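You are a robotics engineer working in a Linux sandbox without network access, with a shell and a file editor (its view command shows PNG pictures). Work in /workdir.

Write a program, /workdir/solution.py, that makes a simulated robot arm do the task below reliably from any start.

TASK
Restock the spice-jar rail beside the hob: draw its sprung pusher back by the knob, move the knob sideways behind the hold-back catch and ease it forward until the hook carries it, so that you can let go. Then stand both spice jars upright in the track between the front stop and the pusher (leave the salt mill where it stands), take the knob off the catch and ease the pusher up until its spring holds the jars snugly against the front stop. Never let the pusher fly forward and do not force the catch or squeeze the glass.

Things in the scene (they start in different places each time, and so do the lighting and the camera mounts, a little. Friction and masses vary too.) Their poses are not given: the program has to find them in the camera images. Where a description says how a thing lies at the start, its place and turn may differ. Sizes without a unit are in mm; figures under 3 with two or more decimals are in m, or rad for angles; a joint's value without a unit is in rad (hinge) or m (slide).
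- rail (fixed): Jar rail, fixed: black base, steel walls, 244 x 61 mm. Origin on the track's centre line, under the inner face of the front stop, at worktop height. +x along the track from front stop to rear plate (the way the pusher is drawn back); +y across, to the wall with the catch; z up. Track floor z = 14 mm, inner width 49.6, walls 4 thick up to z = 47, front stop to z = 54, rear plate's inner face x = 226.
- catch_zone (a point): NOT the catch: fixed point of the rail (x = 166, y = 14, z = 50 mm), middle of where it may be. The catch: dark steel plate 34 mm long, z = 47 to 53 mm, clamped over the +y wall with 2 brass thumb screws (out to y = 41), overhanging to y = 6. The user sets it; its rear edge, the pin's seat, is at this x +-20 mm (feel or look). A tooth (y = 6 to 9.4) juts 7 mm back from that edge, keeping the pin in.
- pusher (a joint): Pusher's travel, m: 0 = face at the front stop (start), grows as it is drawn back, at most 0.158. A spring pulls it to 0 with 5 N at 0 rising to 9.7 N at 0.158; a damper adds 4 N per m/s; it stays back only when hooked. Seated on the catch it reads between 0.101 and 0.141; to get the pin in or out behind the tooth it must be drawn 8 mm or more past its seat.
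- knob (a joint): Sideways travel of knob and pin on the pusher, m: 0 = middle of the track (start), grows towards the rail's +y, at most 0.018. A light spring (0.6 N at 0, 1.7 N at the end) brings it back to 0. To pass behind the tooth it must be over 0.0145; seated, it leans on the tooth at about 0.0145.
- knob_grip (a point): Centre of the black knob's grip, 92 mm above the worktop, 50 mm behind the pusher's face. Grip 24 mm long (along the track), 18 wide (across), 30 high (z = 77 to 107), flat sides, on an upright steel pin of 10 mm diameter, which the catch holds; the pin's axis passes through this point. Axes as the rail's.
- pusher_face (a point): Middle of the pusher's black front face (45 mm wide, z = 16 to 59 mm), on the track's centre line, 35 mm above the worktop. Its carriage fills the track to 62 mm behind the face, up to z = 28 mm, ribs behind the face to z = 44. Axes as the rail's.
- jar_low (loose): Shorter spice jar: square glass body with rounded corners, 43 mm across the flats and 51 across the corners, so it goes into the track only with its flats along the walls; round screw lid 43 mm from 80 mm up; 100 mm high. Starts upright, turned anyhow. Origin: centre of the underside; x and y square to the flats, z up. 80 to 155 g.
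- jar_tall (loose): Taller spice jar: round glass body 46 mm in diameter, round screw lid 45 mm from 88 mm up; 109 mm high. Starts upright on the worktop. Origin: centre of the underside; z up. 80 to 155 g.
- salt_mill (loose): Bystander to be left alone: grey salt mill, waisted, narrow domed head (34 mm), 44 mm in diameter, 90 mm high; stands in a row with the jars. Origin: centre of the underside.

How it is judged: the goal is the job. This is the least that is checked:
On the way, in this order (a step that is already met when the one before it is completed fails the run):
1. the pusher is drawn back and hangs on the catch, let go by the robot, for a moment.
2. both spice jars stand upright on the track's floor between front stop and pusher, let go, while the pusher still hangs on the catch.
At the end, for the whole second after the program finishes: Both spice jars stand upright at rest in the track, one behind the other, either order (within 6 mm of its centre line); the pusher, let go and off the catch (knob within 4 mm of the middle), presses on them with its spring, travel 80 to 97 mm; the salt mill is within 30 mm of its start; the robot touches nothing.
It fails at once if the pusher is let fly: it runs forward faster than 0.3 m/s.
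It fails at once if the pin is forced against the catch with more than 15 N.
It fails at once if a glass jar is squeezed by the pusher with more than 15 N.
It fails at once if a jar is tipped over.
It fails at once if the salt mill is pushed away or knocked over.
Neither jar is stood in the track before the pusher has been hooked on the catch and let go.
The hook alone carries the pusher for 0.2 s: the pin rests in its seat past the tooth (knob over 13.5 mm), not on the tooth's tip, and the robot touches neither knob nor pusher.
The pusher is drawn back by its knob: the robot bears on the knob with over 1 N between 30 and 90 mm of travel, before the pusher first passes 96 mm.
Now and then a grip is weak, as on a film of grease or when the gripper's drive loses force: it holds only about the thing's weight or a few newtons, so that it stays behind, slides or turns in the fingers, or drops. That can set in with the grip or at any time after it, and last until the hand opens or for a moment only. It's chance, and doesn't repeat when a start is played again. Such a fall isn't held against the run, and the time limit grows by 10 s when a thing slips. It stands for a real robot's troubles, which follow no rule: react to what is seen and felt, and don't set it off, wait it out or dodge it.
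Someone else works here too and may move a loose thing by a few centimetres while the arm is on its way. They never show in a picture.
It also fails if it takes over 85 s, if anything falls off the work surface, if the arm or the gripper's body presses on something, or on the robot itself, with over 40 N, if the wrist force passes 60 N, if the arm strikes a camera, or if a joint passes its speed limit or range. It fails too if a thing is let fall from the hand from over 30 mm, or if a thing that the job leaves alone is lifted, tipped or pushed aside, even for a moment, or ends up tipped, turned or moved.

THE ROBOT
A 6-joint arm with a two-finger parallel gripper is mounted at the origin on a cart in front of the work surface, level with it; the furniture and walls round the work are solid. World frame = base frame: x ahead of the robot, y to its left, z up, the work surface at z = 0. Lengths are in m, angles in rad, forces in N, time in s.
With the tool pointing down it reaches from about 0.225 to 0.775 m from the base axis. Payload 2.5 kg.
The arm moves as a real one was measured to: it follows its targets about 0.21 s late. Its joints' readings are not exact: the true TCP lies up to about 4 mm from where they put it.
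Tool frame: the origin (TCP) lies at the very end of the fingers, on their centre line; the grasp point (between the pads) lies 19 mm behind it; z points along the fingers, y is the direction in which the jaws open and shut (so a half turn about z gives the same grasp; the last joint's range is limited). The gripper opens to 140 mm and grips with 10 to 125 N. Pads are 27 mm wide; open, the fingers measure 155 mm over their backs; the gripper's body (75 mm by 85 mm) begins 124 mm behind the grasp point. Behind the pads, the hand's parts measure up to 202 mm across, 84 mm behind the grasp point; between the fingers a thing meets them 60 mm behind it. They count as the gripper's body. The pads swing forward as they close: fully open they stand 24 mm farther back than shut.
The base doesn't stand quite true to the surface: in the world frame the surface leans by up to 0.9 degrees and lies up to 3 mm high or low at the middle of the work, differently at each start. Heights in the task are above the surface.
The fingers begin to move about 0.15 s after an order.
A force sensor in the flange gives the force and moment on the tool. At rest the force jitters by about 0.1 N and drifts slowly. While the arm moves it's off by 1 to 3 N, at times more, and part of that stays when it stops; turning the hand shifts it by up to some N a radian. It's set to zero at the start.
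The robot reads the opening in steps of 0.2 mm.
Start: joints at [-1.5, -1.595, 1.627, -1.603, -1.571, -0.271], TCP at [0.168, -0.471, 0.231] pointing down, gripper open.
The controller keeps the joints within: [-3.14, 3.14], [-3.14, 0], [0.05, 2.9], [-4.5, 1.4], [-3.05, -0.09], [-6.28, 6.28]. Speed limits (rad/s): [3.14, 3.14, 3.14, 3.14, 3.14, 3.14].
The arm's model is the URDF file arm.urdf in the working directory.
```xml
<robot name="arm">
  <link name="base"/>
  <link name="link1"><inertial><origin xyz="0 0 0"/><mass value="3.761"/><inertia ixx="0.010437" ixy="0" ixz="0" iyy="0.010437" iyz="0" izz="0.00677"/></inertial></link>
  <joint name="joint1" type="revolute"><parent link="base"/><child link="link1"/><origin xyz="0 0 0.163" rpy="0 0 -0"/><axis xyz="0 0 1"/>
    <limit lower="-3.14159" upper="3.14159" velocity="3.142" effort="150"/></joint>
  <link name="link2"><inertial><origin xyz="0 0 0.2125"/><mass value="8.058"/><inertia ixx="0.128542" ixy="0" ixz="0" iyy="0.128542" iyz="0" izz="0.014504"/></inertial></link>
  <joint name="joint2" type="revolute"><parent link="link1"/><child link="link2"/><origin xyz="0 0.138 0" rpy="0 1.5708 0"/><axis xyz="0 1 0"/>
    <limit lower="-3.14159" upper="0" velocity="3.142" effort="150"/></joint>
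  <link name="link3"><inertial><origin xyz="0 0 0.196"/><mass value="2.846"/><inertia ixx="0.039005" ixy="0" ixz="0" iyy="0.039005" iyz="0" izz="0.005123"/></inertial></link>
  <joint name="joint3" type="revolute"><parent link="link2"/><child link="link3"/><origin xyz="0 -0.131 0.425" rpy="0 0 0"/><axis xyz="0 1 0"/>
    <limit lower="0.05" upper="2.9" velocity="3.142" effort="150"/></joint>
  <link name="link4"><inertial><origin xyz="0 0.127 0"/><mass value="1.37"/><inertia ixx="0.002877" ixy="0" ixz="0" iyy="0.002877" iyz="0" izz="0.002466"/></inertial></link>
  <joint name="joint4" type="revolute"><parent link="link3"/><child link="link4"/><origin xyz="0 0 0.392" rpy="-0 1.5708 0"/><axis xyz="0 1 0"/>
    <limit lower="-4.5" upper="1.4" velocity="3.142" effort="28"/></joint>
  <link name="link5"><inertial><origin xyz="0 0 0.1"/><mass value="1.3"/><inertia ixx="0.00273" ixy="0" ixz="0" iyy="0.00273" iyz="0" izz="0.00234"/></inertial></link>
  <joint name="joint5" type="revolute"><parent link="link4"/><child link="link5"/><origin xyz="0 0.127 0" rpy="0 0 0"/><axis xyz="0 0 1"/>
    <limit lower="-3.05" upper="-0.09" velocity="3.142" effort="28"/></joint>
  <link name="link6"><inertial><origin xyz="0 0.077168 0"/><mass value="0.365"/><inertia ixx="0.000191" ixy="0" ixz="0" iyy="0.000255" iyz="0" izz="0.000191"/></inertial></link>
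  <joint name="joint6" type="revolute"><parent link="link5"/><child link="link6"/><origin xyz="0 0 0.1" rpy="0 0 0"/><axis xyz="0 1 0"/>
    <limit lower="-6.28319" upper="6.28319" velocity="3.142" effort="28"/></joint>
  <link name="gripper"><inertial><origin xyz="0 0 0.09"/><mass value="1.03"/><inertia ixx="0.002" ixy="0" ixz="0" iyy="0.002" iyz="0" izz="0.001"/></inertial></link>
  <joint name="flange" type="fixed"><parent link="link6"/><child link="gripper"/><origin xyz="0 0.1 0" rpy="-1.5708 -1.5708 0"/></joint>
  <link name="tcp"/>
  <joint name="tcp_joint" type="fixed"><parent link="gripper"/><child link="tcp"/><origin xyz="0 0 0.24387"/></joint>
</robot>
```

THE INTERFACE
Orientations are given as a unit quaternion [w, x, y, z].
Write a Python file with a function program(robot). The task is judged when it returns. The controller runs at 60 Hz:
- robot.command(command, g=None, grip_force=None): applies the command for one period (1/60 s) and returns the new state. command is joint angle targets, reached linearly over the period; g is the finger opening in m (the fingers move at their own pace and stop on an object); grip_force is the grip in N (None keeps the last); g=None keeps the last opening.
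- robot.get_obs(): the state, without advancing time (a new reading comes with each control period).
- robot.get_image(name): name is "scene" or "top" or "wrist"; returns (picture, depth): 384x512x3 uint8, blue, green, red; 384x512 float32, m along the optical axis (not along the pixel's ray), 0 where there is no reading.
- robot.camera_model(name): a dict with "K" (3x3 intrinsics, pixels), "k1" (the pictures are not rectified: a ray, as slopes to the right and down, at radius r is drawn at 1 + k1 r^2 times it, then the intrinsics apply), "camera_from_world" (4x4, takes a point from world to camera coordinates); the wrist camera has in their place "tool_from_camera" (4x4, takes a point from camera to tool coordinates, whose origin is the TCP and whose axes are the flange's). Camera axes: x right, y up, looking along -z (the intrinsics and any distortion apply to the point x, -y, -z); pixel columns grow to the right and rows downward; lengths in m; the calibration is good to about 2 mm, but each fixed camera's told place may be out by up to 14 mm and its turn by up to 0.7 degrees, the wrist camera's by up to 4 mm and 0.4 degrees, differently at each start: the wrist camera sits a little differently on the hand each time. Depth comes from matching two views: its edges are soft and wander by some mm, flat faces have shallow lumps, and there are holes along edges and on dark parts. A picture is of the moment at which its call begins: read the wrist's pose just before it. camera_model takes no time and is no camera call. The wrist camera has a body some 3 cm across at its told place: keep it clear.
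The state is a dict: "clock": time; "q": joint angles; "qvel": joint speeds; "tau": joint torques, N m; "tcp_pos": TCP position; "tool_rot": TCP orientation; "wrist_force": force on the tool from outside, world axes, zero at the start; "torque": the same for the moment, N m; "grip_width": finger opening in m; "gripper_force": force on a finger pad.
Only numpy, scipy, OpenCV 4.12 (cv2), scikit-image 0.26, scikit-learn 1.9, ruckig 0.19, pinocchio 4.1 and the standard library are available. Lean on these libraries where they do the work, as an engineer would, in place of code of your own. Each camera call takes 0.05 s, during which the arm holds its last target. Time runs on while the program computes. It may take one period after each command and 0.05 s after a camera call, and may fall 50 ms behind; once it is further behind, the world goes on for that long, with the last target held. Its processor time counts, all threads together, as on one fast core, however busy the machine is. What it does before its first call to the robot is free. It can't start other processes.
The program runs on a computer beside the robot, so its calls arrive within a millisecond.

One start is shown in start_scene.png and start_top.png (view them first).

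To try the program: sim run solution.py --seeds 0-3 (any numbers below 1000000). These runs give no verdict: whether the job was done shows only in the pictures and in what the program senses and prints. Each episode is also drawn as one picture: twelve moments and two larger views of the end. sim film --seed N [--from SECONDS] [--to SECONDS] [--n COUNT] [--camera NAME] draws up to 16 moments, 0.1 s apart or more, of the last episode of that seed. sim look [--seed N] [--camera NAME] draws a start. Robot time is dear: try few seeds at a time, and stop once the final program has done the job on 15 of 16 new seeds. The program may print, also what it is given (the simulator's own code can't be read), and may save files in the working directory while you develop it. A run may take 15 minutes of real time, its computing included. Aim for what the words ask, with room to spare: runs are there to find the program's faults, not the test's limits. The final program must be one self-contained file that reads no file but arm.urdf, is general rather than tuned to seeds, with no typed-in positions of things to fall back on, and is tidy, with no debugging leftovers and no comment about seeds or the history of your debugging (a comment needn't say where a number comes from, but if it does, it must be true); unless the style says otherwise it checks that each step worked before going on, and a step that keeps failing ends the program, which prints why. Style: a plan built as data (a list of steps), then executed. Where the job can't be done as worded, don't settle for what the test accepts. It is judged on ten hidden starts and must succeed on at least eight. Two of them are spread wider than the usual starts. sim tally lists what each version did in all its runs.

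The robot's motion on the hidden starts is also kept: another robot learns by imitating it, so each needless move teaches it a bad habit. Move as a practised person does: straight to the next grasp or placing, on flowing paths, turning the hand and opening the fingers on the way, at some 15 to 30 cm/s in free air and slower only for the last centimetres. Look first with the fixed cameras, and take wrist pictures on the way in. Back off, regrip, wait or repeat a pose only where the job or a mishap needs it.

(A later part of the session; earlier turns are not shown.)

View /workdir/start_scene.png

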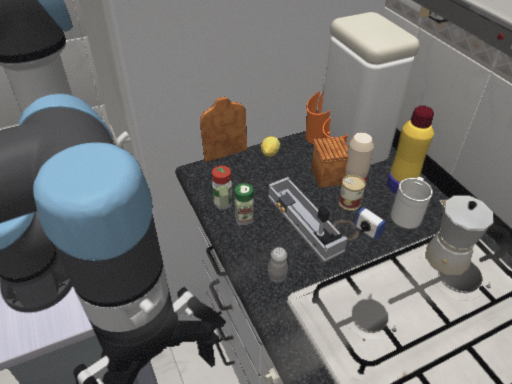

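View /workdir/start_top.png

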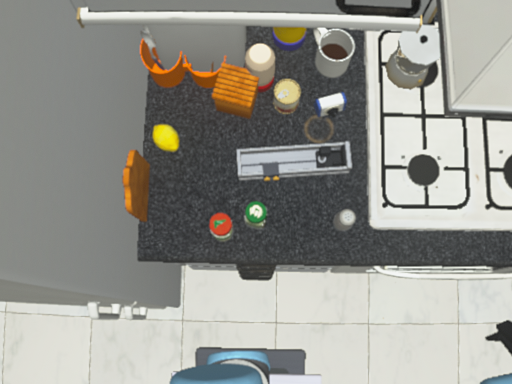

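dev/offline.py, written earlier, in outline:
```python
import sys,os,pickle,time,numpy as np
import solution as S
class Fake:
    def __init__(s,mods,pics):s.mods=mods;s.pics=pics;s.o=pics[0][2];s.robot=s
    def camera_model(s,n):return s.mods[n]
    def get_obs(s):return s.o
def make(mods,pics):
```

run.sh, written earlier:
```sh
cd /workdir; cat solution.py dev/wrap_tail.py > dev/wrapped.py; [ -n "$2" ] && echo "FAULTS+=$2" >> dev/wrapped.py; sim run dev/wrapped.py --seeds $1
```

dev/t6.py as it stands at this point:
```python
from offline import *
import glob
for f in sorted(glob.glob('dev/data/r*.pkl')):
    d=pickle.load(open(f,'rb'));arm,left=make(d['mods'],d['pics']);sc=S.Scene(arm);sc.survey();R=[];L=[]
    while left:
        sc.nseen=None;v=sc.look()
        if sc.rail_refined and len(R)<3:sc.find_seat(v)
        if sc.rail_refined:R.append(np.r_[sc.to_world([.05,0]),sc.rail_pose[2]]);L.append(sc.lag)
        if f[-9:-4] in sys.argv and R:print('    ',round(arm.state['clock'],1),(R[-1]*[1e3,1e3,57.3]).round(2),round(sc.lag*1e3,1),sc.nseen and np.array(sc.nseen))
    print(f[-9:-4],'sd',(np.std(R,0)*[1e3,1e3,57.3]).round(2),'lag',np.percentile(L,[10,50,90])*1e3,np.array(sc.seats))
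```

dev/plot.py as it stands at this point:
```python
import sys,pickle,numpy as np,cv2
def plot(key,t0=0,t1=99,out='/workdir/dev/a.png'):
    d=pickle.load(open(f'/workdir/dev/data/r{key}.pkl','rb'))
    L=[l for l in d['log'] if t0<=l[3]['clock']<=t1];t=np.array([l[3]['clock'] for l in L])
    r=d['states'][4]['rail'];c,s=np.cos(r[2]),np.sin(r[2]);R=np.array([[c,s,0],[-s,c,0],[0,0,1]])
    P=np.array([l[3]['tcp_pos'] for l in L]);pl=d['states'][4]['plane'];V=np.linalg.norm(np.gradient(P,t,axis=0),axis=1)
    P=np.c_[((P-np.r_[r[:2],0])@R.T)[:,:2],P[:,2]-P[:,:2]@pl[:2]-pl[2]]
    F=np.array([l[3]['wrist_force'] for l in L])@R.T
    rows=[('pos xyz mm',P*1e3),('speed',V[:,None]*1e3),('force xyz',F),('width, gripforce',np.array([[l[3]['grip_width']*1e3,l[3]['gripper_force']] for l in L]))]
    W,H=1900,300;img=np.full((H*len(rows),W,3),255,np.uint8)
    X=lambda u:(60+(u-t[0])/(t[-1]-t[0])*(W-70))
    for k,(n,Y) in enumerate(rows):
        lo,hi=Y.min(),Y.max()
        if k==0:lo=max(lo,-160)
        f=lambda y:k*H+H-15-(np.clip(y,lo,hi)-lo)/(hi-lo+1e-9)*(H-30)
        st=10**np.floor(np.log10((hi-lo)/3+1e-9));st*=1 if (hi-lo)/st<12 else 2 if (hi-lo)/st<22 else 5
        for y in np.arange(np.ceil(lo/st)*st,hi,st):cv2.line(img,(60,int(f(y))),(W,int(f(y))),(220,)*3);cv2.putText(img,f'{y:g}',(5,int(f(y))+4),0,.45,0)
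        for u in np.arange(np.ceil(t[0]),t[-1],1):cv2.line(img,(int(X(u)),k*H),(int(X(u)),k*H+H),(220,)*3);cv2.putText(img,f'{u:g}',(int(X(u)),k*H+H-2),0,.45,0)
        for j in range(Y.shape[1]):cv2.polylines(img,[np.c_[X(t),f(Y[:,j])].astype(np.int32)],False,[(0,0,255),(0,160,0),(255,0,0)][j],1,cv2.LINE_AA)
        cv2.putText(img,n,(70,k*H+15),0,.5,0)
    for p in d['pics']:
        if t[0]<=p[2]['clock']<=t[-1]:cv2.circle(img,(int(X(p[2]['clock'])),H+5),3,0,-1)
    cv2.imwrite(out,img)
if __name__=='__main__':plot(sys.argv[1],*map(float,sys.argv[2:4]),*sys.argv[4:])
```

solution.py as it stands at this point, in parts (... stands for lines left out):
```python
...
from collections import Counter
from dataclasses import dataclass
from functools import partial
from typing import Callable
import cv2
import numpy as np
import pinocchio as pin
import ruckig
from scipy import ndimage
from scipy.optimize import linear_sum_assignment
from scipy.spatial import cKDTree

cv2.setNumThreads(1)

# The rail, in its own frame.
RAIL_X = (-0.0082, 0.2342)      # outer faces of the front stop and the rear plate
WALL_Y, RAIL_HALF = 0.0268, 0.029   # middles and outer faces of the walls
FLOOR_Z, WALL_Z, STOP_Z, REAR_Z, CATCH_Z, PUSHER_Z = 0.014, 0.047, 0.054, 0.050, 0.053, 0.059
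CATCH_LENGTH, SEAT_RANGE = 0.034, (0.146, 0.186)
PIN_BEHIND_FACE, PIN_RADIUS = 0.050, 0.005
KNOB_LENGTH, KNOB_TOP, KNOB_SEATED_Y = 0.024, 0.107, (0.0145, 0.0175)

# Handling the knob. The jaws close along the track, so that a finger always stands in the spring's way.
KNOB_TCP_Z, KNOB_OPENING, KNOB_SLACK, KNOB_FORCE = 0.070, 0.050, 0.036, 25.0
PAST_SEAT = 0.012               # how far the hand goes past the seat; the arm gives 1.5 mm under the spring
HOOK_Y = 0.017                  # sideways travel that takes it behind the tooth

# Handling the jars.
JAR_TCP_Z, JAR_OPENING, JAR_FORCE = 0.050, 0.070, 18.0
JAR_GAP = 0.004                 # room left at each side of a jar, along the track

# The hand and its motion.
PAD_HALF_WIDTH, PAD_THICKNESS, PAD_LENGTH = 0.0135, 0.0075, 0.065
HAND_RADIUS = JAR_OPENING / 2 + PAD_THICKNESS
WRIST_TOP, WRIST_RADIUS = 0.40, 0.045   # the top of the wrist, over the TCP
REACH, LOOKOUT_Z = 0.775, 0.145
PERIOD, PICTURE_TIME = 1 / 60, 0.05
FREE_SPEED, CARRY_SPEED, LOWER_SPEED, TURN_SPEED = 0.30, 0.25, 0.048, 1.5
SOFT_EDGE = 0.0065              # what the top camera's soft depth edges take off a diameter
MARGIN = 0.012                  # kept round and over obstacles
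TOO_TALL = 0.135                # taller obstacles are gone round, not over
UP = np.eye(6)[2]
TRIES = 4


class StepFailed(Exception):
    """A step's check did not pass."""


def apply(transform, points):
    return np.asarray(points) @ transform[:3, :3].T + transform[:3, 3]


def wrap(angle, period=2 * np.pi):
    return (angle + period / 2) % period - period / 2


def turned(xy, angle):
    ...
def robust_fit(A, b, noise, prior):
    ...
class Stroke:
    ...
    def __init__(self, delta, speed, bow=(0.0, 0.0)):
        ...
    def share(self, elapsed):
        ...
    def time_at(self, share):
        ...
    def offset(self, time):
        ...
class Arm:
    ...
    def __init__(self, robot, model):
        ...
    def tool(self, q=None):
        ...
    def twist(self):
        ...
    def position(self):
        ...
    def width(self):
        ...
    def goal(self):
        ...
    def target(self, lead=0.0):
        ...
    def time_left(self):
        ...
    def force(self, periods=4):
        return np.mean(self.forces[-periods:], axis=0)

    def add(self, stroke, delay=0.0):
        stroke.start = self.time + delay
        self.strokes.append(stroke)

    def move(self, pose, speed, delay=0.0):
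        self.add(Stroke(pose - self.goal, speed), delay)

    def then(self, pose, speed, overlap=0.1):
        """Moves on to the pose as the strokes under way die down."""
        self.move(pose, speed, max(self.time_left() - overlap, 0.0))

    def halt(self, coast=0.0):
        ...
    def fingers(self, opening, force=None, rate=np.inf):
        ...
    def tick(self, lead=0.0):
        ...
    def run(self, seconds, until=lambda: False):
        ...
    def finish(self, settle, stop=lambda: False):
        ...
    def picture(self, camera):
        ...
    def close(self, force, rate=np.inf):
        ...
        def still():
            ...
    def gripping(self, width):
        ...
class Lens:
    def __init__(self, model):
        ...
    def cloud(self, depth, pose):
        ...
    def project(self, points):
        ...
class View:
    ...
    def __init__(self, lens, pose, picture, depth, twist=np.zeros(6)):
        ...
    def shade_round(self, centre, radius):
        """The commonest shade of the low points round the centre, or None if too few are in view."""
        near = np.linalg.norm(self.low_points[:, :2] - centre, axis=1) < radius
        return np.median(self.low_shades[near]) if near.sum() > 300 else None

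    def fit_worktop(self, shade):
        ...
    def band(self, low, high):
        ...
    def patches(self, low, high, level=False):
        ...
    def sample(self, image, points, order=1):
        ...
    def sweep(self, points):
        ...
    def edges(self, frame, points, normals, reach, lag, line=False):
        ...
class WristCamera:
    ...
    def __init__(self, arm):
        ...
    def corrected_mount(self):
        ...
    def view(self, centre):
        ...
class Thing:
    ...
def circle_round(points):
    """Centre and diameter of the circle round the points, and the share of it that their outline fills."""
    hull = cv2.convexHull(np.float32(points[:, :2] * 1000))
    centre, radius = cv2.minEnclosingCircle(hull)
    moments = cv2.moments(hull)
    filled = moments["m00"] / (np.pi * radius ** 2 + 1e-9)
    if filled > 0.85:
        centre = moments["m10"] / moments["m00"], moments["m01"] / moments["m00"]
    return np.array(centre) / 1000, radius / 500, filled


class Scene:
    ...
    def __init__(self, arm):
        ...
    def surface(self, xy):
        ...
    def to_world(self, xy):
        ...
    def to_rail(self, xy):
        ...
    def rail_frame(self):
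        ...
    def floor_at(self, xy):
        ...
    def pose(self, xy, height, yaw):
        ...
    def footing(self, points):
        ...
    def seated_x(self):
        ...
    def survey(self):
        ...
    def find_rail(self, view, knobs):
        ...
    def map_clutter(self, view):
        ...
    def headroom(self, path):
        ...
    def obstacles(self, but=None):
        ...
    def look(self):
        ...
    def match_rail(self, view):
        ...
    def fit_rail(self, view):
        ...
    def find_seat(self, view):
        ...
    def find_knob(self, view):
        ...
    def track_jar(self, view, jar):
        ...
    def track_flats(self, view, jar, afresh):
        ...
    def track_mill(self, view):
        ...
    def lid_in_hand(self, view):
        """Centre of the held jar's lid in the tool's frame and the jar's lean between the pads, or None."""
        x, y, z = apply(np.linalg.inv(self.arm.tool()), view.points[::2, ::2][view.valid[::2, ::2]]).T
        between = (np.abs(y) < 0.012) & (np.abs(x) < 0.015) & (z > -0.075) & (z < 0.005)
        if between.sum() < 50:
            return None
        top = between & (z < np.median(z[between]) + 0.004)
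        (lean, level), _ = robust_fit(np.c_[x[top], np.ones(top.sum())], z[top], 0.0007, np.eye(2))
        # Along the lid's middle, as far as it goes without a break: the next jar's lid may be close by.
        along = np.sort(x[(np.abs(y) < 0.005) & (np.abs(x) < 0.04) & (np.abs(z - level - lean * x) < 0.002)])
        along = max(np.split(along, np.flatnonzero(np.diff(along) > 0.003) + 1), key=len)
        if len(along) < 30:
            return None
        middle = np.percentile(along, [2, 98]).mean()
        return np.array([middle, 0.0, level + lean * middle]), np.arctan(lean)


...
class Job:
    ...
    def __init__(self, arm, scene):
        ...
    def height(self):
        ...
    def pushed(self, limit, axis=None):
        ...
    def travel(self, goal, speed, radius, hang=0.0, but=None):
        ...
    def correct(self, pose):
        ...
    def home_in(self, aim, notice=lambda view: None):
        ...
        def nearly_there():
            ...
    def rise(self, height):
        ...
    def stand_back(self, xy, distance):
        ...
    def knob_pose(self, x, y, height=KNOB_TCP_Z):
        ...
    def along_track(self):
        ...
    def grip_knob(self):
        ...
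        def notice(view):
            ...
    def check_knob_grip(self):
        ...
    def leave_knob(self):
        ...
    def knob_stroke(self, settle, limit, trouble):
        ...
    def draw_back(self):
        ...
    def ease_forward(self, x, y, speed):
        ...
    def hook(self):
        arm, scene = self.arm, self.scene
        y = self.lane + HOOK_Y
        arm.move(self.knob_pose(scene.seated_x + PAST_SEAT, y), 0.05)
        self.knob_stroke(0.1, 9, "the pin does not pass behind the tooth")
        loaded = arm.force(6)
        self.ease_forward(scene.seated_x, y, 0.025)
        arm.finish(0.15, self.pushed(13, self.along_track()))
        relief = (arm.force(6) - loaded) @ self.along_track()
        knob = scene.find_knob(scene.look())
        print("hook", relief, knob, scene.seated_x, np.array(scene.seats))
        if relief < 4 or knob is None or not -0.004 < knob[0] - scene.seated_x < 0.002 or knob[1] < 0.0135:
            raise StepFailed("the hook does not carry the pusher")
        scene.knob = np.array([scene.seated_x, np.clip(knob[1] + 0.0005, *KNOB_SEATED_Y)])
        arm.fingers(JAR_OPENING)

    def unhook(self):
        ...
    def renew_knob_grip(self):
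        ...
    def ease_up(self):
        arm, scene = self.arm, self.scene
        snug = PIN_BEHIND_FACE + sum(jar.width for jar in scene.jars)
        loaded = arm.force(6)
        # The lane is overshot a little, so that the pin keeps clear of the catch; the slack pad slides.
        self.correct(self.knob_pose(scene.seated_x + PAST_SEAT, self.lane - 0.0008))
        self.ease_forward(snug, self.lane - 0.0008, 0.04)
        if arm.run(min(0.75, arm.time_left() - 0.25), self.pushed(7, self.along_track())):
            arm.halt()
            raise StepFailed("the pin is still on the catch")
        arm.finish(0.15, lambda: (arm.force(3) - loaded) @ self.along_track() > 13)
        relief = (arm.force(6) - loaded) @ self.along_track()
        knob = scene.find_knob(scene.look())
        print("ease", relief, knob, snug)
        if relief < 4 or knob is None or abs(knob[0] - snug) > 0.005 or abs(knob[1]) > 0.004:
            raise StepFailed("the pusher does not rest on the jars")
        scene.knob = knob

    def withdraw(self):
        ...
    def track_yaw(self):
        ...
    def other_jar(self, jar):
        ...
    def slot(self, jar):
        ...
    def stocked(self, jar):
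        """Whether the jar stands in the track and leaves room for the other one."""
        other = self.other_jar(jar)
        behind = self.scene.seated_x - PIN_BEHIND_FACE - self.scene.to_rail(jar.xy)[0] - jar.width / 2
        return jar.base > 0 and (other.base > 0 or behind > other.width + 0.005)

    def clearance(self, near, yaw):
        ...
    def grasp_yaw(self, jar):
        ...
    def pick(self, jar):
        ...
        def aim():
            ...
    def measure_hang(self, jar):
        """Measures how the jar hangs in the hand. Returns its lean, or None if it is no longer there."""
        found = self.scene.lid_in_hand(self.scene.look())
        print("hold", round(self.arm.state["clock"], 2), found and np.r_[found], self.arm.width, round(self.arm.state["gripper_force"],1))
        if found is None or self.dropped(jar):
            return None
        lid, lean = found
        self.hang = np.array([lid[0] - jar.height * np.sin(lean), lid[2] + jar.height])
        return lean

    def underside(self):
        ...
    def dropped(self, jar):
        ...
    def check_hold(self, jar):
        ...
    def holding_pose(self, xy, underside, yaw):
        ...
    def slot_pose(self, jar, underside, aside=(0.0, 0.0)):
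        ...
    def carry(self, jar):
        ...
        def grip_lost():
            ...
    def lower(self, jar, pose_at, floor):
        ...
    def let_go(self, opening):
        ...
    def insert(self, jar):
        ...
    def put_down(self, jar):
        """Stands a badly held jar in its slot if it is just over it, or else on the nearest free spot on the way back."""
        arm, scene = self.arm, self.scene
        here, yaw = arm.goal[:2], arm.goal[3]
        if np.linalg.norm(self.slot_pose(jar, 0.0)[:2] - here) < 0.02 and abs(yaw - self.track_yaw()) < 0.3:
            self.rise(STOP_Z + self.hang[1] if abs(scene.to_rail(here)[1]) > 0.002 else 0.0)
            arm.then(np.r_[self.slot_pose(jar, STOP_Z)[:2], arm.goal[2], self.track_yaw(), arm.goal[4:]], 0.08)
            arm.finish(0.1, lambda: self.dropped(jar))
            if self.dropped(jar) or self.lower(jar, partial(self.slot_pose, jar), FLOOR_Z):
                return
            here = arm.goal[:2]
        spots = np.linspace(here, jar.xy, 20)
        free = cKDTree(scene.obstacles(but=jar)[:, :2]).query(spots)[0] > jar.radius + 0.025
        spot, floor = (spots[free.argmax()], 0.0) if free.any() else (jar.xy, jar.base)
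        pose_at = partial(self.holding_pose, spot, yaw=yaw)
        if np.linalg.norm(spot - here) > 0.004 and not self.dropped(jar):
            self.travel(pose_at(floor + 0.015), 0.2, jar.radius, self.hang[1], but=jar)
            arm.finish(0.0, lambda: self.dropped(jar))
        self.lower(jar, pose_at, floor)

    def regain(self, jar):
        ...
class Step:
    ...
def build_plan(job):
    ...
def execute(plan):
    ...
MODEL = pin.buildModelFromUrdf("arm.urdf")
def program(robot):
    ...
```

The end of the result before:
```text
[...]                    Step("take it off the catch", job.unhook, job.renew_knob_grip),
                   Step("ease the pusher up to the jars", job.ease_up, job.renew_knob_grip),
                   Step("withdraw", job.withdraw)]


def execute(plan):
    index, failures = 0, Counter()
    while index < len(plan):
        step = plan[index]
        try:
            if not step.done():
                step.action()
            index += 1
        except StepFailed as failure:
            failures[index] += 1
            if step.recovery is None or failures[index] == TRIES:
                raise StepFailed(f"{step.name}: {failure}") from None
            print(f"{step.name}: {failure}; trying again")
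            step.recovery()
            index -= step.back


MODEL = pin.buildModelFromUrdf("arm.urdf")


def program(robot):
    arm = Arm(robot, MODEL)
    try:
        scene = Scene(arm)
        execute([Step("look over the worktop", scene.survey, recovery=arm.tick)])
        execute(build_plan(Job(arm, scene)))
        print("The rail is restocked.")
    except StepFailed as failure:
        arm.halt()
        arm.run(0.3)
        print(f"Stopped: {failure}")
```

```bash
cd /workdir; python3 - <<'E'
import re
s=open('solution.py').read()
def rep(a,b):
    global s
    assert s.count(a)==1,(s.count(a),a)
    s=s.replace(a,b)
def cut(a,b,new):
    global s
    assert s.count(a)==1,a
    i=s.index(a);j=s.index(b,i) if b else len(s);s=s[:i]+new+s[j:]
s=re.sub(r'^ *print\("(hook|ease|end|pick|hold|lower|stands)",.*\n','',s,flags=re.M)
cut("# The rail, in its own frame.","class StepFailed",'''# The rail, in its own frame.
RAIL_X = (-0.0082, 0.2342)                  # outer faces of the front stop and the rear plate
WALL_Y, RAIL_HALF = 0.0268, 0.029           # middles and outer faces of the walls
FLOOR_Z, WALL_Z, STOP_Z, REAR_Z, CATCH_Z, PUSHER_Z = 0.014, 0.047, 0.054, 0.050, 0.053, 0.059
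CATCH_LENGTH, SEAT_RANGE = 0.034, (0.146, 0.186)
PIN_BEHIND_FACE, PIN_RADIUS = 0.050, 0.005
KNOB_LENGTH, KNOB_TOP, KNOB_SEATED_Y = 0.024, 0.107, (0.0145, 0.0175)

# Handling the knob. The jaws close along the track, so that a finger always stands in the spring's way.
KNOB_TCP_Z, KNOB_OPENING, KNOB_FORCE = 0.070, 0.050, 25.0
KNOB_SLACK = 0.036                          # opening at which only the spring presses the pusher on anything
PAST_SEAT = 0.012                           # the hand's travel past the seat; the arm gives 1.5 mm under the spring
HOOK_Y = 0.017                              # sideways travel that takes the pin behind the tooth

# Handling the jars.
JAR_TCP_Z, JAR_OPENING, JAR_FORCE = 0.050, 0.070, 18.0
JAR_GAP = 0.004                             # room left in front of a jar, along the track

# The hand and the arm.
PAD_HALF_WIDTH, PAD_THICKNESS, PAD_LENGTH = 0.0135, 0.0075, 0.065
HAND_RADIUS = JAR_OPENING / 2 + PAD_THICKNESS
WRIST_TOP, WRIST_RADIUS = 0.40, 0.045       # the top of the wrist, over the TCP
REACH = 0.775

# Motion.
PERIOD, PICTURE_TIME = 1 / 60, 0.05
FREE_SPEED, CARRY_SPEED, LOWER_SPEED, TURN_SPEED = 0.30, 0.25, 0.048, 1.5
MARGIN = 0.012                              # kept round and over obstacles
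TOO_TALL = 0.135                            # taller obstacles are gone round, not over
LOOKOUT_Z = 0.145                           # a TCP height clear of all that is not too tall
UP = np.eye(6)[2]

SOFT_EDGE = 0.0065                          # what the top camera's soft depth edges take off a diameter
TRIES = 4                                   # of any one step


''')
rep("(np.abs(x) < 0.015) & (z > -0.075)","(np.abs(x) < 0.018) & (z > -0.075)")
rep("        self.hang = np.array([lid[0] - jar.height * np.sin(lean), lid[2] + jar.height])\n",
    "        swing = jar.height * np.sin(lean) if abs(lean) > 0.02 else 0.0      # a smaller lean is lost in the noise\n        self.hang = np.array([lid[0] - swing, lid[2] + jar.height])\n")
rep("behind > other.width + 0.005","behind > other.width + JAR_GAP")
cut("        loaded = arm.force(6)\n        # The lane is overshot","        knob = scene.find_knob(scene.look())\n        if relief < 4 or knob is None or abs(knob[0] - snug)",'''        loaded, lane = arm.force(6), self.lane - 0.0008

        def stopped_short():
            """The spring's pull goes while still by the catch, or the rear finger begins to push."""
            by_catch = scene.to_rail(arm.position[:2])[0] > scene.seated_x
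            return (arm.force(3) - loaded) @ self.along_track() > (7 if by_catch else 13)

        # The lane is overshot a little, so that the pin keeps clear of the catch; the slack pad slides.
        self.correct(self.knob_pose(scene.seated_x + PAST_SEAT, lane))
        self.ease_forward(snug, lane, 0.04)
        arm.finish(0.15, stopped_short)
        relief = (arm.force(6) - loaded) @ self.along_track()
''')
rep("    def move(self, pose, speed, delay=0.0):\n        self.add(Stroke(pose - self.goal, speed), delay)","    def move(self, pose, speed, delay=0.0):\n        self.add(Stroke(pose - self.goal, speed), delay)")
rep('''        """Stands a badly held jar in its slot if it is just over it, or else on the nearest free spot on the way back."""''','''        """Stands a badly held jar in its slot if it is just over it, or else on the first free spot on the way back."""''')
rep('''        """Centre and diameter of the circle round the points''' if False else '''    """Centre and diameter of the circle round the points, and the share of it that their outline fills."""''','''    """Centre and diameter of a round patch, which may be partly hidden, and the share of it that is seen."""''')
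rep('''        """The commonest shade of the low points''','''        """The median shade of the low points''')
open('solution.py','w').write(s)
E
grep -n "print(" solution.py; awk 'length>120{print FILENAME": "FNR}' solution.py; python3 -m pyflakes solution.py 2>/dev/null
cat > dev/t10.py <<'E'
from offline import *
import glob
for f in sorted(glob.glob('dev/data/r*.pkl')):
    d=pickle.load(open(f,'rb'));m=d['mods']['wrist'];dep=d['pics'][0][4]
    x,y,z=S.Lens(m).cloud(dep,np.array(m['tool_from_camera']))[dep>0].T
    pads=(z<-.04)&(z>-.08)&(abs(abs(y)-.07)<.012)&(abs(x)<.022);F=[pads&(abs(x)<.007)&(s*y>0) for s in(1,-1)]
    mid=np.mean([np.median(y[k]) for k in F]);n=(pads&(abs(y-mid)>.072)&(x>.005)).sum()
    # at each carry: distance of the hand's path from things standing on the worktop, and how long ago they were seen
    L=d['log'];t=np.array([l[3]['clock'] for l in L]);P=np.array([l[3]['tcp_pos'] for l in L]);h=np.array([l[2]==18 and l[3]['gripper_force']>5 for l in L])
    out=[]
    for a,b in zip(t[1:][np.diff(h*1)==1],t[1:][np.diff(h*1)==-1]):
        if b-a<2:continue
        st=[s for s in d['states'] if s['t']<a+.5];path=P[(t>a)&(t<b)]
        for k in range(3):
            xy=st[-1]['things'][k][0];dist=np.linalg.norm(path[:,:2]-xy,axis=1);age=a-max([s['t'] for s in st if s['things'][k][2]],default=0)
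            if dist[0]>.02 and dist.min()<.1 and dist[-1]>.06:out.append(f"{'stm'[k]} {dist.min()*1e3:.0f}mm {age:.1f}s zmax{path[:,2].max():.3f}")
    print(f[-9:-4],[int(k.sum()) for k in F],n,out)
E
python3 dev/t10.py
```

```text
1155:            print(f"{step.name}: {failure}; trying again")
1169:        print("The rail is restocked.")
1173:        print(f"Stopped: {failure}")
02718 [424, 552] 268 []
05686 [356, 515] 286 ['m 97mm 7.4s zmax0.131', 'm 66mm -0.4s zmax0.130']
10351 [411, 425] 267 []
11733 [359, 536] 275 ['m 64mm -0.4s zmax0.132']
26476 [328, 551] 268 ['m 97mm 1.0s zmax0.124']
29974 [393, 482] 241 ['t 84mm 1.0s zmax0.128']
30348 [369, 581] 274 []
31300 [448, 453] 277 ['m 96mm 1.3s zmax0.128']
46330 [399, 537] 248 []
56114 [339, 547] 231 ['m 78mm -0.4s zmax0.123']
57332 [436, 578] 252 ['t 94mm 1.1s zmax0.131']
61013 [377, 507] 278 []
64640 [403, 509] 278 ['m 99mm 3.3s zmax0.132']
74939 [434, 542] 282 []
82726 [302, 570] 281 ['s 81mm -0.4s zmax0.130']
83886 [370, 529] 204 []
```

```bash
cd /workdir; bash dev/run.sh 16-17 "[('draw_back',1,'open',.6,.3,.012),('hook',1,'hook',.0005),('insert',1,'offset',.005)]"
```

```text
seed 16: ran (41.28 s, 0.05 s of it while the program computed)
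  peaks (forces smoothed over 0.04 s; joint_speed as a share of its limit): {'wrist_N': 19.52, 'joint_speed': 0.45}; upsets: ['jar_low was moved 20 mm at 2.4 s']
  printed:
    0.08 grip_knob
    3.7 draw_back
      INJECT open [0.6, 0.3, 0.012]
    draw the pusher back: no firm grip on the knob (fingers at 29 mm); trying again
    4.48 renew_knob_grip
    8.03 draw_back
    8.43 hook
      INJECT hook [0.0005]
    hook it on the catch: the hook does not carry the pusher; trying again
    9.73 renew_knob_grip
    12.28 draw_back
    12.68 hook
    14.43 pick tall jar
    17.37 carry tall jar
    19.37 insert tall jar
      INJECT offset [0.005]
    stand the tall jar in the track: the tall jar does not go into the track; trying again
    23.27 regain tall jar
    23.5 put_down tall jar
    26.15 pick short jar
    28.95 carry short jar
    31.0 insert short jar
    33.02 grip_knob
    35.77 unhook
    37.2 ease_up
    38.93 withdraw
    The rail is restocked.
    log 10998
seed 17: ran (35.62 s, 0.05 s of it while the program computed)
  peaks (forces smoothed over 0.04 s; joint_speed as a share of its limit): {'wrist_N': 10.55, 'joint_speed': 0.45}
  printed:
    0.08 grip_knob
    3.68 draw_back
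      INJECT open [0.6, 0.3, 0.012]
    draw the pusher back: no firm grip on the knob (fingers at 29 mm); trying again
    4.47 renew_knob_grip
    7.78 draw_back
    8.18 hook
      INJECT hook [0.0005]
    hook it on the catch: the hook does not carry the pusher; trying again
    9.48 renew_knob_grip
    12.02 draw_back
    12.42 hook
    14.17 pick short jar
    17.15 carry short jar
    18.82 insert short jar
      INJECT offset [0.005]
    20.98 pick tall jar
    23.62 carry tall jar
    25.65 insert tall jar
    27.78 grip_knob
    30.5 unhook
    31.95 ease_up
    33.27 withdraw
    The rail is restocked.
    log 63090
seed 16 drawn, picture: /workdir/pics/film_28_16.png
seed 17 drawn, picture: /workdir/pics/film_28_17.png
2 run
```

```bash
cd /workdir; md5sum solution.py; sim run solution.py --seeds 100-107
```

```text
a9aec10d0974111bd95707e7f6e27653  solution.py
seed 100: ran (30.12 s)
  peaks (forces smoothed over 0.04 s; joint_speed as a share of its limit): {'wrist_N': 13.26, 'joint_speed': 0.53}
  printed:
    The rail is restocked.
seed 101: ran (28.18 s)
  peaks (forces smoothed over 0.04 s; joint_speed as a share of its limit): {'wrist_N': 15.15, 'joint_speed': 0.57}
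  printed:
    The rail is restocked.
seed 102: ran (33.82 s, 0.08 s of it while the program computed)
  peaks (forces smoothed over 0.04 s; joint_speed as a share of its limit): {'wrist_N': 15.56, 'joint_speed': 0.51}; upsets: ['jar_low was moved 26 mm at 2.0 s']
  printed:
    carry the short jar: the short jar slips; trying again
    The rail is restocked.
seed 103: ran (28.8 s, 0.07 s of it while the program computed)
  peaks (forces smoothed over 0.04 s; joint_speed as a share of its limit): {'wrist_N': 14.72, 'joint_speed': 0.44}; upsets: ['jar_low was moved 18 mm at 1.6 s']
  printed:
    The rail is restocked.
seed 104: ran (28.2 s)
  peaks (forces smoothed over 0.04 s; joint_speed as a share of its limit): {'wrist_N': 13.96, 'joint_speed': 0.57}
  printed:
    The rail is restocked.
seed 105: ran (27.92 s)
  peaks (forces smoothed over 0.04 s; joint_speed as a share of its limit): {'wrist_N': 16.36, 'joint_speed': 0.44}; upsets: ['jar_low was moved 29 mm at 1.7 s']
  printed:
    The rail is restocked.
seed 106: ran (28.97 s)
  peaks (forces smoothed over 0.04 s; joint_speed as a share of its limit): {'wrist_N': 12.38, 'joint_speed': 0.49}
  printed:
    The rail is restocked.
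seed 107: ran (30.0 s)
  peaks (forces smoothed over 0.04 s; joint_speed as a share of its limit): {'wrist_N': 11.9, 'joint_speed': 0.49}
  printed:
    carry the short jar: the short jar slips; trying again
    The rail is restocked.
seed 100 drawn, picture: /workdir/pics/film_36_100.png
seed 101 drawn, picture: /workdir/pics/film_36_101.png
seed 102 drawn, picture: /workdir/pics/film_36_102.png
seed 103 drawn, picture: /workdir/pics/film_36_103.png
seed 104 drawn, picture: /workdir/pics/film_36_104.png
seed 105 drawn, picture: /workdir/pics/film_36_105.png
seed 106 drawn, picture: /workdir/pics/film_36_106.png
seed 107 drawn, picture: /workdir/pics/film_36_107.png
8 run
```

```bash
cd /workdir; sim run solution.py --seeds 108-115; python3 - <<'E'
import cv2,glob,numpy as np
ims=[]
for s in range(100,116):
    f=sorted(glob.glob(f'/workdir/pics/film_*_{s}.png'))[-1];im=cv2.imread(f)
    t=np.hstack([cv2.resize(im[820:1000,150:510],(300,150)),cv2.resize(im[450:600,960:1160],(200,150))])
    ims.append(cv2.putText(t,str(s),(4,16),0,.6,(0,255,255),2))
cv2.imwrite('/workdir/dev/a.png',cv2.resize(np.vstack([np.hstack(ims[i:i+3]+[ims[0]*0]*(3-len(ims[i:i+3]))) for i in range(0,16,3)]),None,fx=1.3,fy=1.3))
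E
sim tally
```

View /workdir/dev/a.png

```text
seed 108: ran (28.12 s)
  peaks (forces smoothed over 0.04 s; joint_speed as a share of its limit): {'wrist_N': 14.23, 'joint_speed': 0.46}; upsets: ['jar_low was moved 27 mm at 2.9 s']
  printed:
    The rail is restocked.
seed 109: ran (28.9 s)
  peaks (forces smoothed over 0.04 s; joint_speed as a share of its limit): {'wrist_N': 12.59, 'joint_speed': 0.45}
  printed:
    The rail is restocked.
seed 110: ran (28.03 s)
  peaks (forces smoothed over 0.04 s; joint_speed as a share of its limit): {'wrist_N': 12.62, 'joint_speed': 0.45}
  printed:
    The rail is restocked.
seed 111: ran (28.38 s)
  peaks (forces smoothed over 0.04 s; joint_speed as a share of its limit): {'wrist_N': 15.8, 'joint_speed': 0.44}
  printed:
    The rail is restocked.
seed 112: ran (26.75 s)
  peaks (forces smoothed over 0.04 s; joint_speed as a share of its limit): {'wrist_N': 14.2, 'joint_speed': 0.45}
  printed:
    The rail is restocked.
seed 113: ran (28.92 s)
  peaks (forces smoothed over 0.04 s; joint_speed as a share of its limit): {'wrist_N': 13.58, 'joint_speed': 0.45}
  printed:
    The rail is restocked.
seed 114: ran (28.1 s)
  peaks (forces smoothed over 0.04 s; joint_speed as a share of its limit): {'wrist_N': 14.86, 'joint_speed': 0.45}
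  printed:
    The rail is restocked.
seed 115: ran (27.68 s)
  peaks (forces smoothed over 0.04 s; joint_speed as a share of its limit): {'wrist_N': 12.9, 'joint_speed': 0.49}
  printed:
    The rail is restocked.
seed 108 drawn, picture: /workdir/pics/film_44_108.png
seed 109 drawn, picture: /workdir/pics/film_44_109.png
seed 110 drawn, picture: /workdir/pics/film_44_110.png
seed 111 drawn, picture: /workdir/pics/film_44_111.png
seed 112 drawn, picture: /workdir/pics/film_44_112.png
seed 113 drawn, picture: /workdir/pics/film_44_113.png
seed 114 drawn, picture: /workdir/pics/film_44_114.png
seed 115 drawn, picture: /workdir/pics/film_44_115.png
8 run
version 1, dev/grab.py: 6 runs, on seeds 0-5; peak wrist force 0 N, highest fall 0 mm, largest shift of a thing to be left alone 0 mm
version 2, dev/ex1.py: 2 runs, on seeds 0-1; peak wrist force 2 N, highest fall 0 mm, largest shift of a thing to be left alone 0 mm
version 3, dev/wrapped.py: 2 runs, on seeds 0-1; peak wrist force 14 N, highest fall 0 mm, largest shift of a thing to be left alone 0 mm
version 4, dev/wrapped.py: 4 runs, on seeds 2-5; peak wrist force 16 N, highest fall 0 mm, largest shift of a thing to be left alone 0 mm
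version 5, dev/wrapped.py: 8 runs, on seeds 6-13; peak wrist force 19 N, highest fall 4 mm, largest shift of a thing to be left alone 0 mm
version 6, dev/wrapped.py: 2 runs, on seeds 14-15; peak wrist force 60 N, highest fall 32 mm, largest shift of a thing to be left alone 0 mm
version 7, dev/wrapped.py: 2 runs, on seeds 14-15; peak wrist force 22 N, highest fall 43 mm, largest shift of a thing to be left alone 0 mm
version 8, dev/wrapped.py: 2 runs, on seeds 16-17; peak wrist force 20 N, highest fall 0 mm, largest shift of a thing to be left alone 0 mm
version 9, solution.py as it stands: 16 runs, on seeds 100-115; peak wrist force 16 N, highest fall 0 mm, largest shift of a thing to be left alone 0 mm
```

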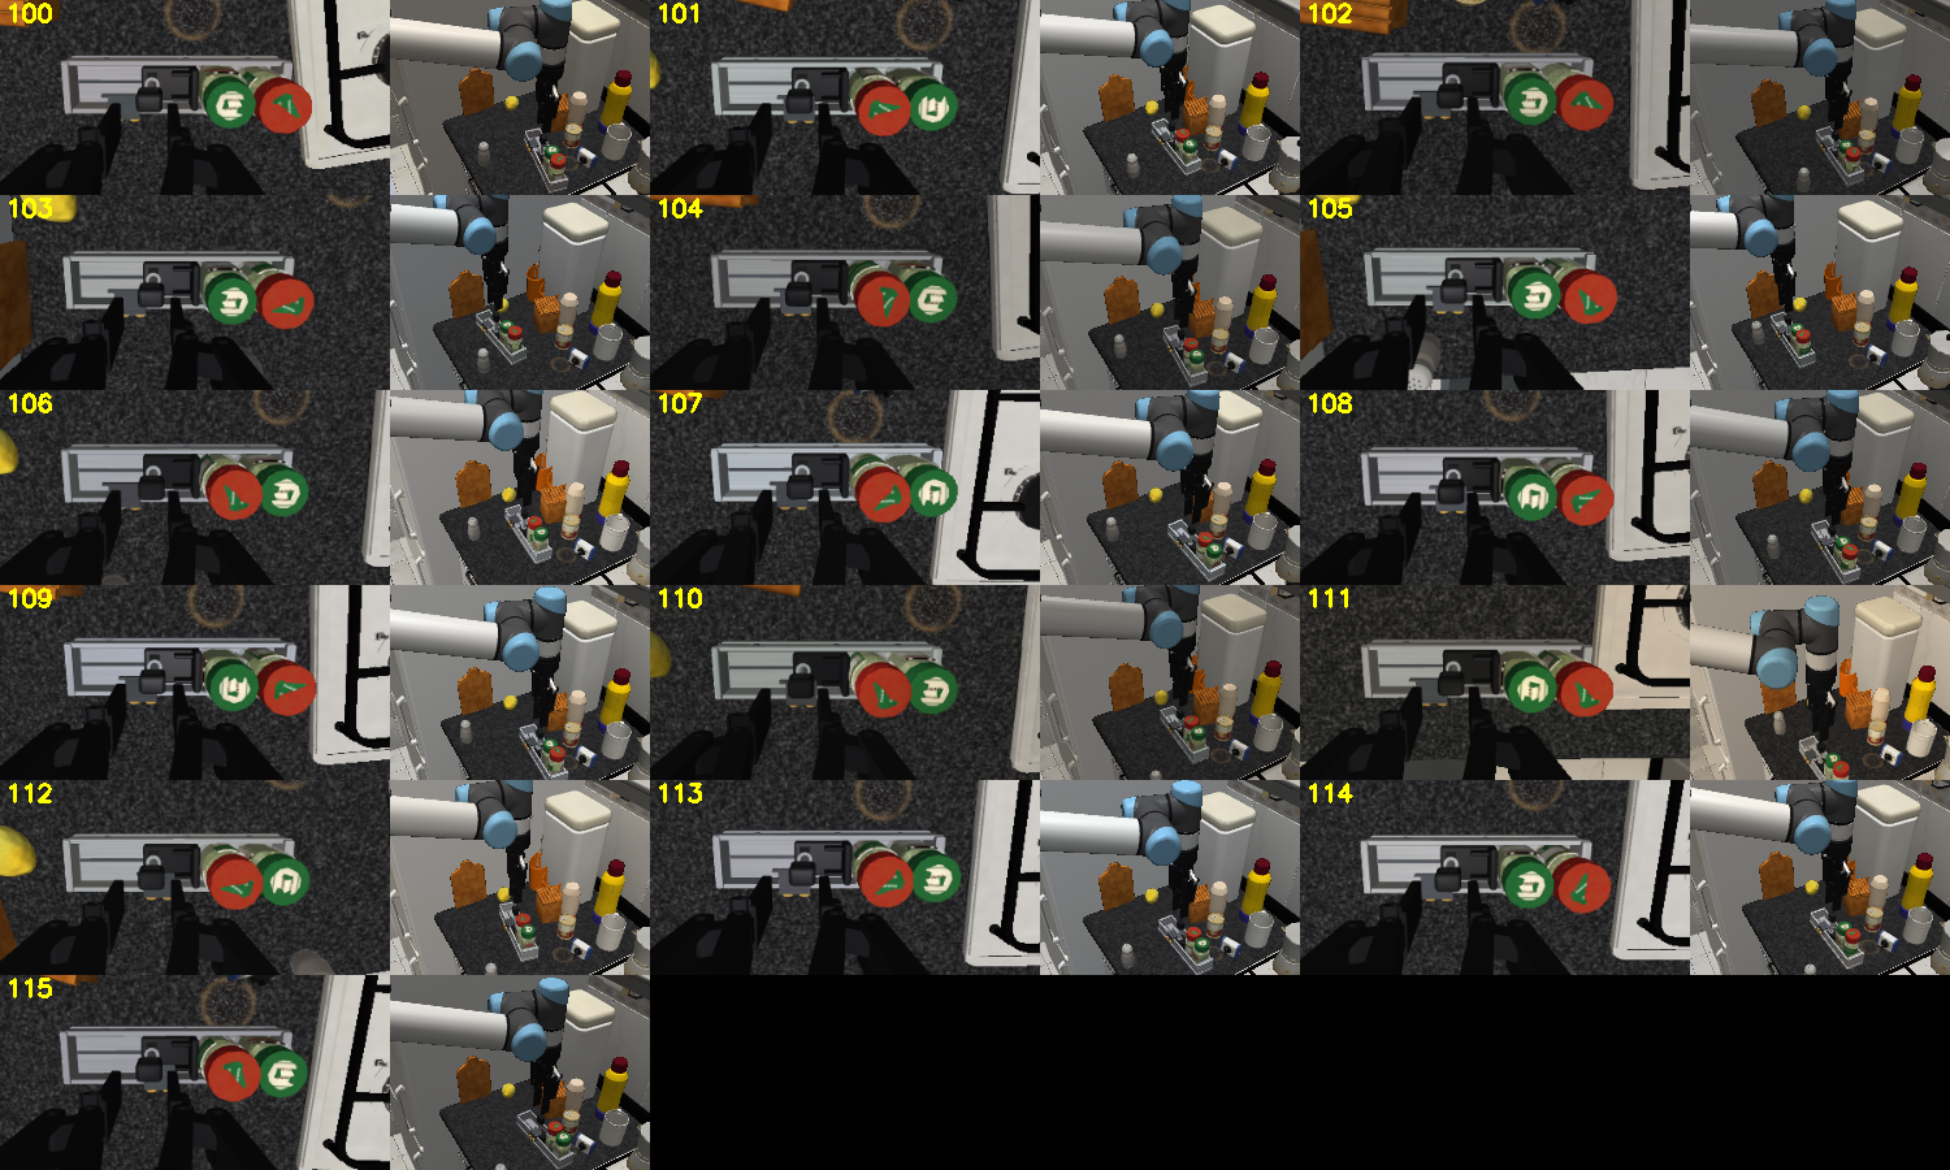

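```bash
cd /workdir && md5sum solution.py && sim tally | tail -40
```

```text
a9aec10d0974111bd95707e7f6e27653  solution.py
version 1, dev/grab.py: 6 runs, on seeds 0-5; peak wrist force 0 N, highest fall 0 mm, largest shift of a thing to be left alone 0 mm
version 2, dev/ex1.py: 2 runs, on seeds 0-1; peak wrist force 2 N, highest fall 0 mm, largest shift of a thing to be left alone 0 mm
version 3, dev/wrapped.py: 2 runs, on seeds 0-1; peak wrist force 14 N, highest fall 0 mm, largest shift of a thing to be left alone 0 mm
version 4, dev/wrapped.py: 4 runs, on seeds 2-5; peak wrist force 16 N, highest fall 0 mm, largest shift of a thing to be left alone 0 mm
version 5, dev/wrapped.py: 8 runs, on seeds 6-13; peak wrist force 19 N, highest fall 4 mm, largest shift of a thing to be left alone 0 mm
version 6, dev/wrapped.py: 2 runs, on seeds 14-15; peak wrist force 60 N, highest fall 32 mm, largest shift of a thing to be left alone 0 mm
version 7, dev/wrapped.py: 2 runs, on seeds 14-15; peak wrist force 22 N, highest fall 43 mm, largest shift of a thing to be left alone 0 mm
version 8, dev/wrapped.py: 2 runs, on seeds 16-17; peak wrist force 20 N, highest fall 0 mm, largest shift of a thing to be left alone 0 mm
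version 9, solution.py as it stands: 16 runs, on seeds 100-115; peak wrist force 16 N, highest fall 0 mm, largest shift of a thing to be left alone 0 mm
```

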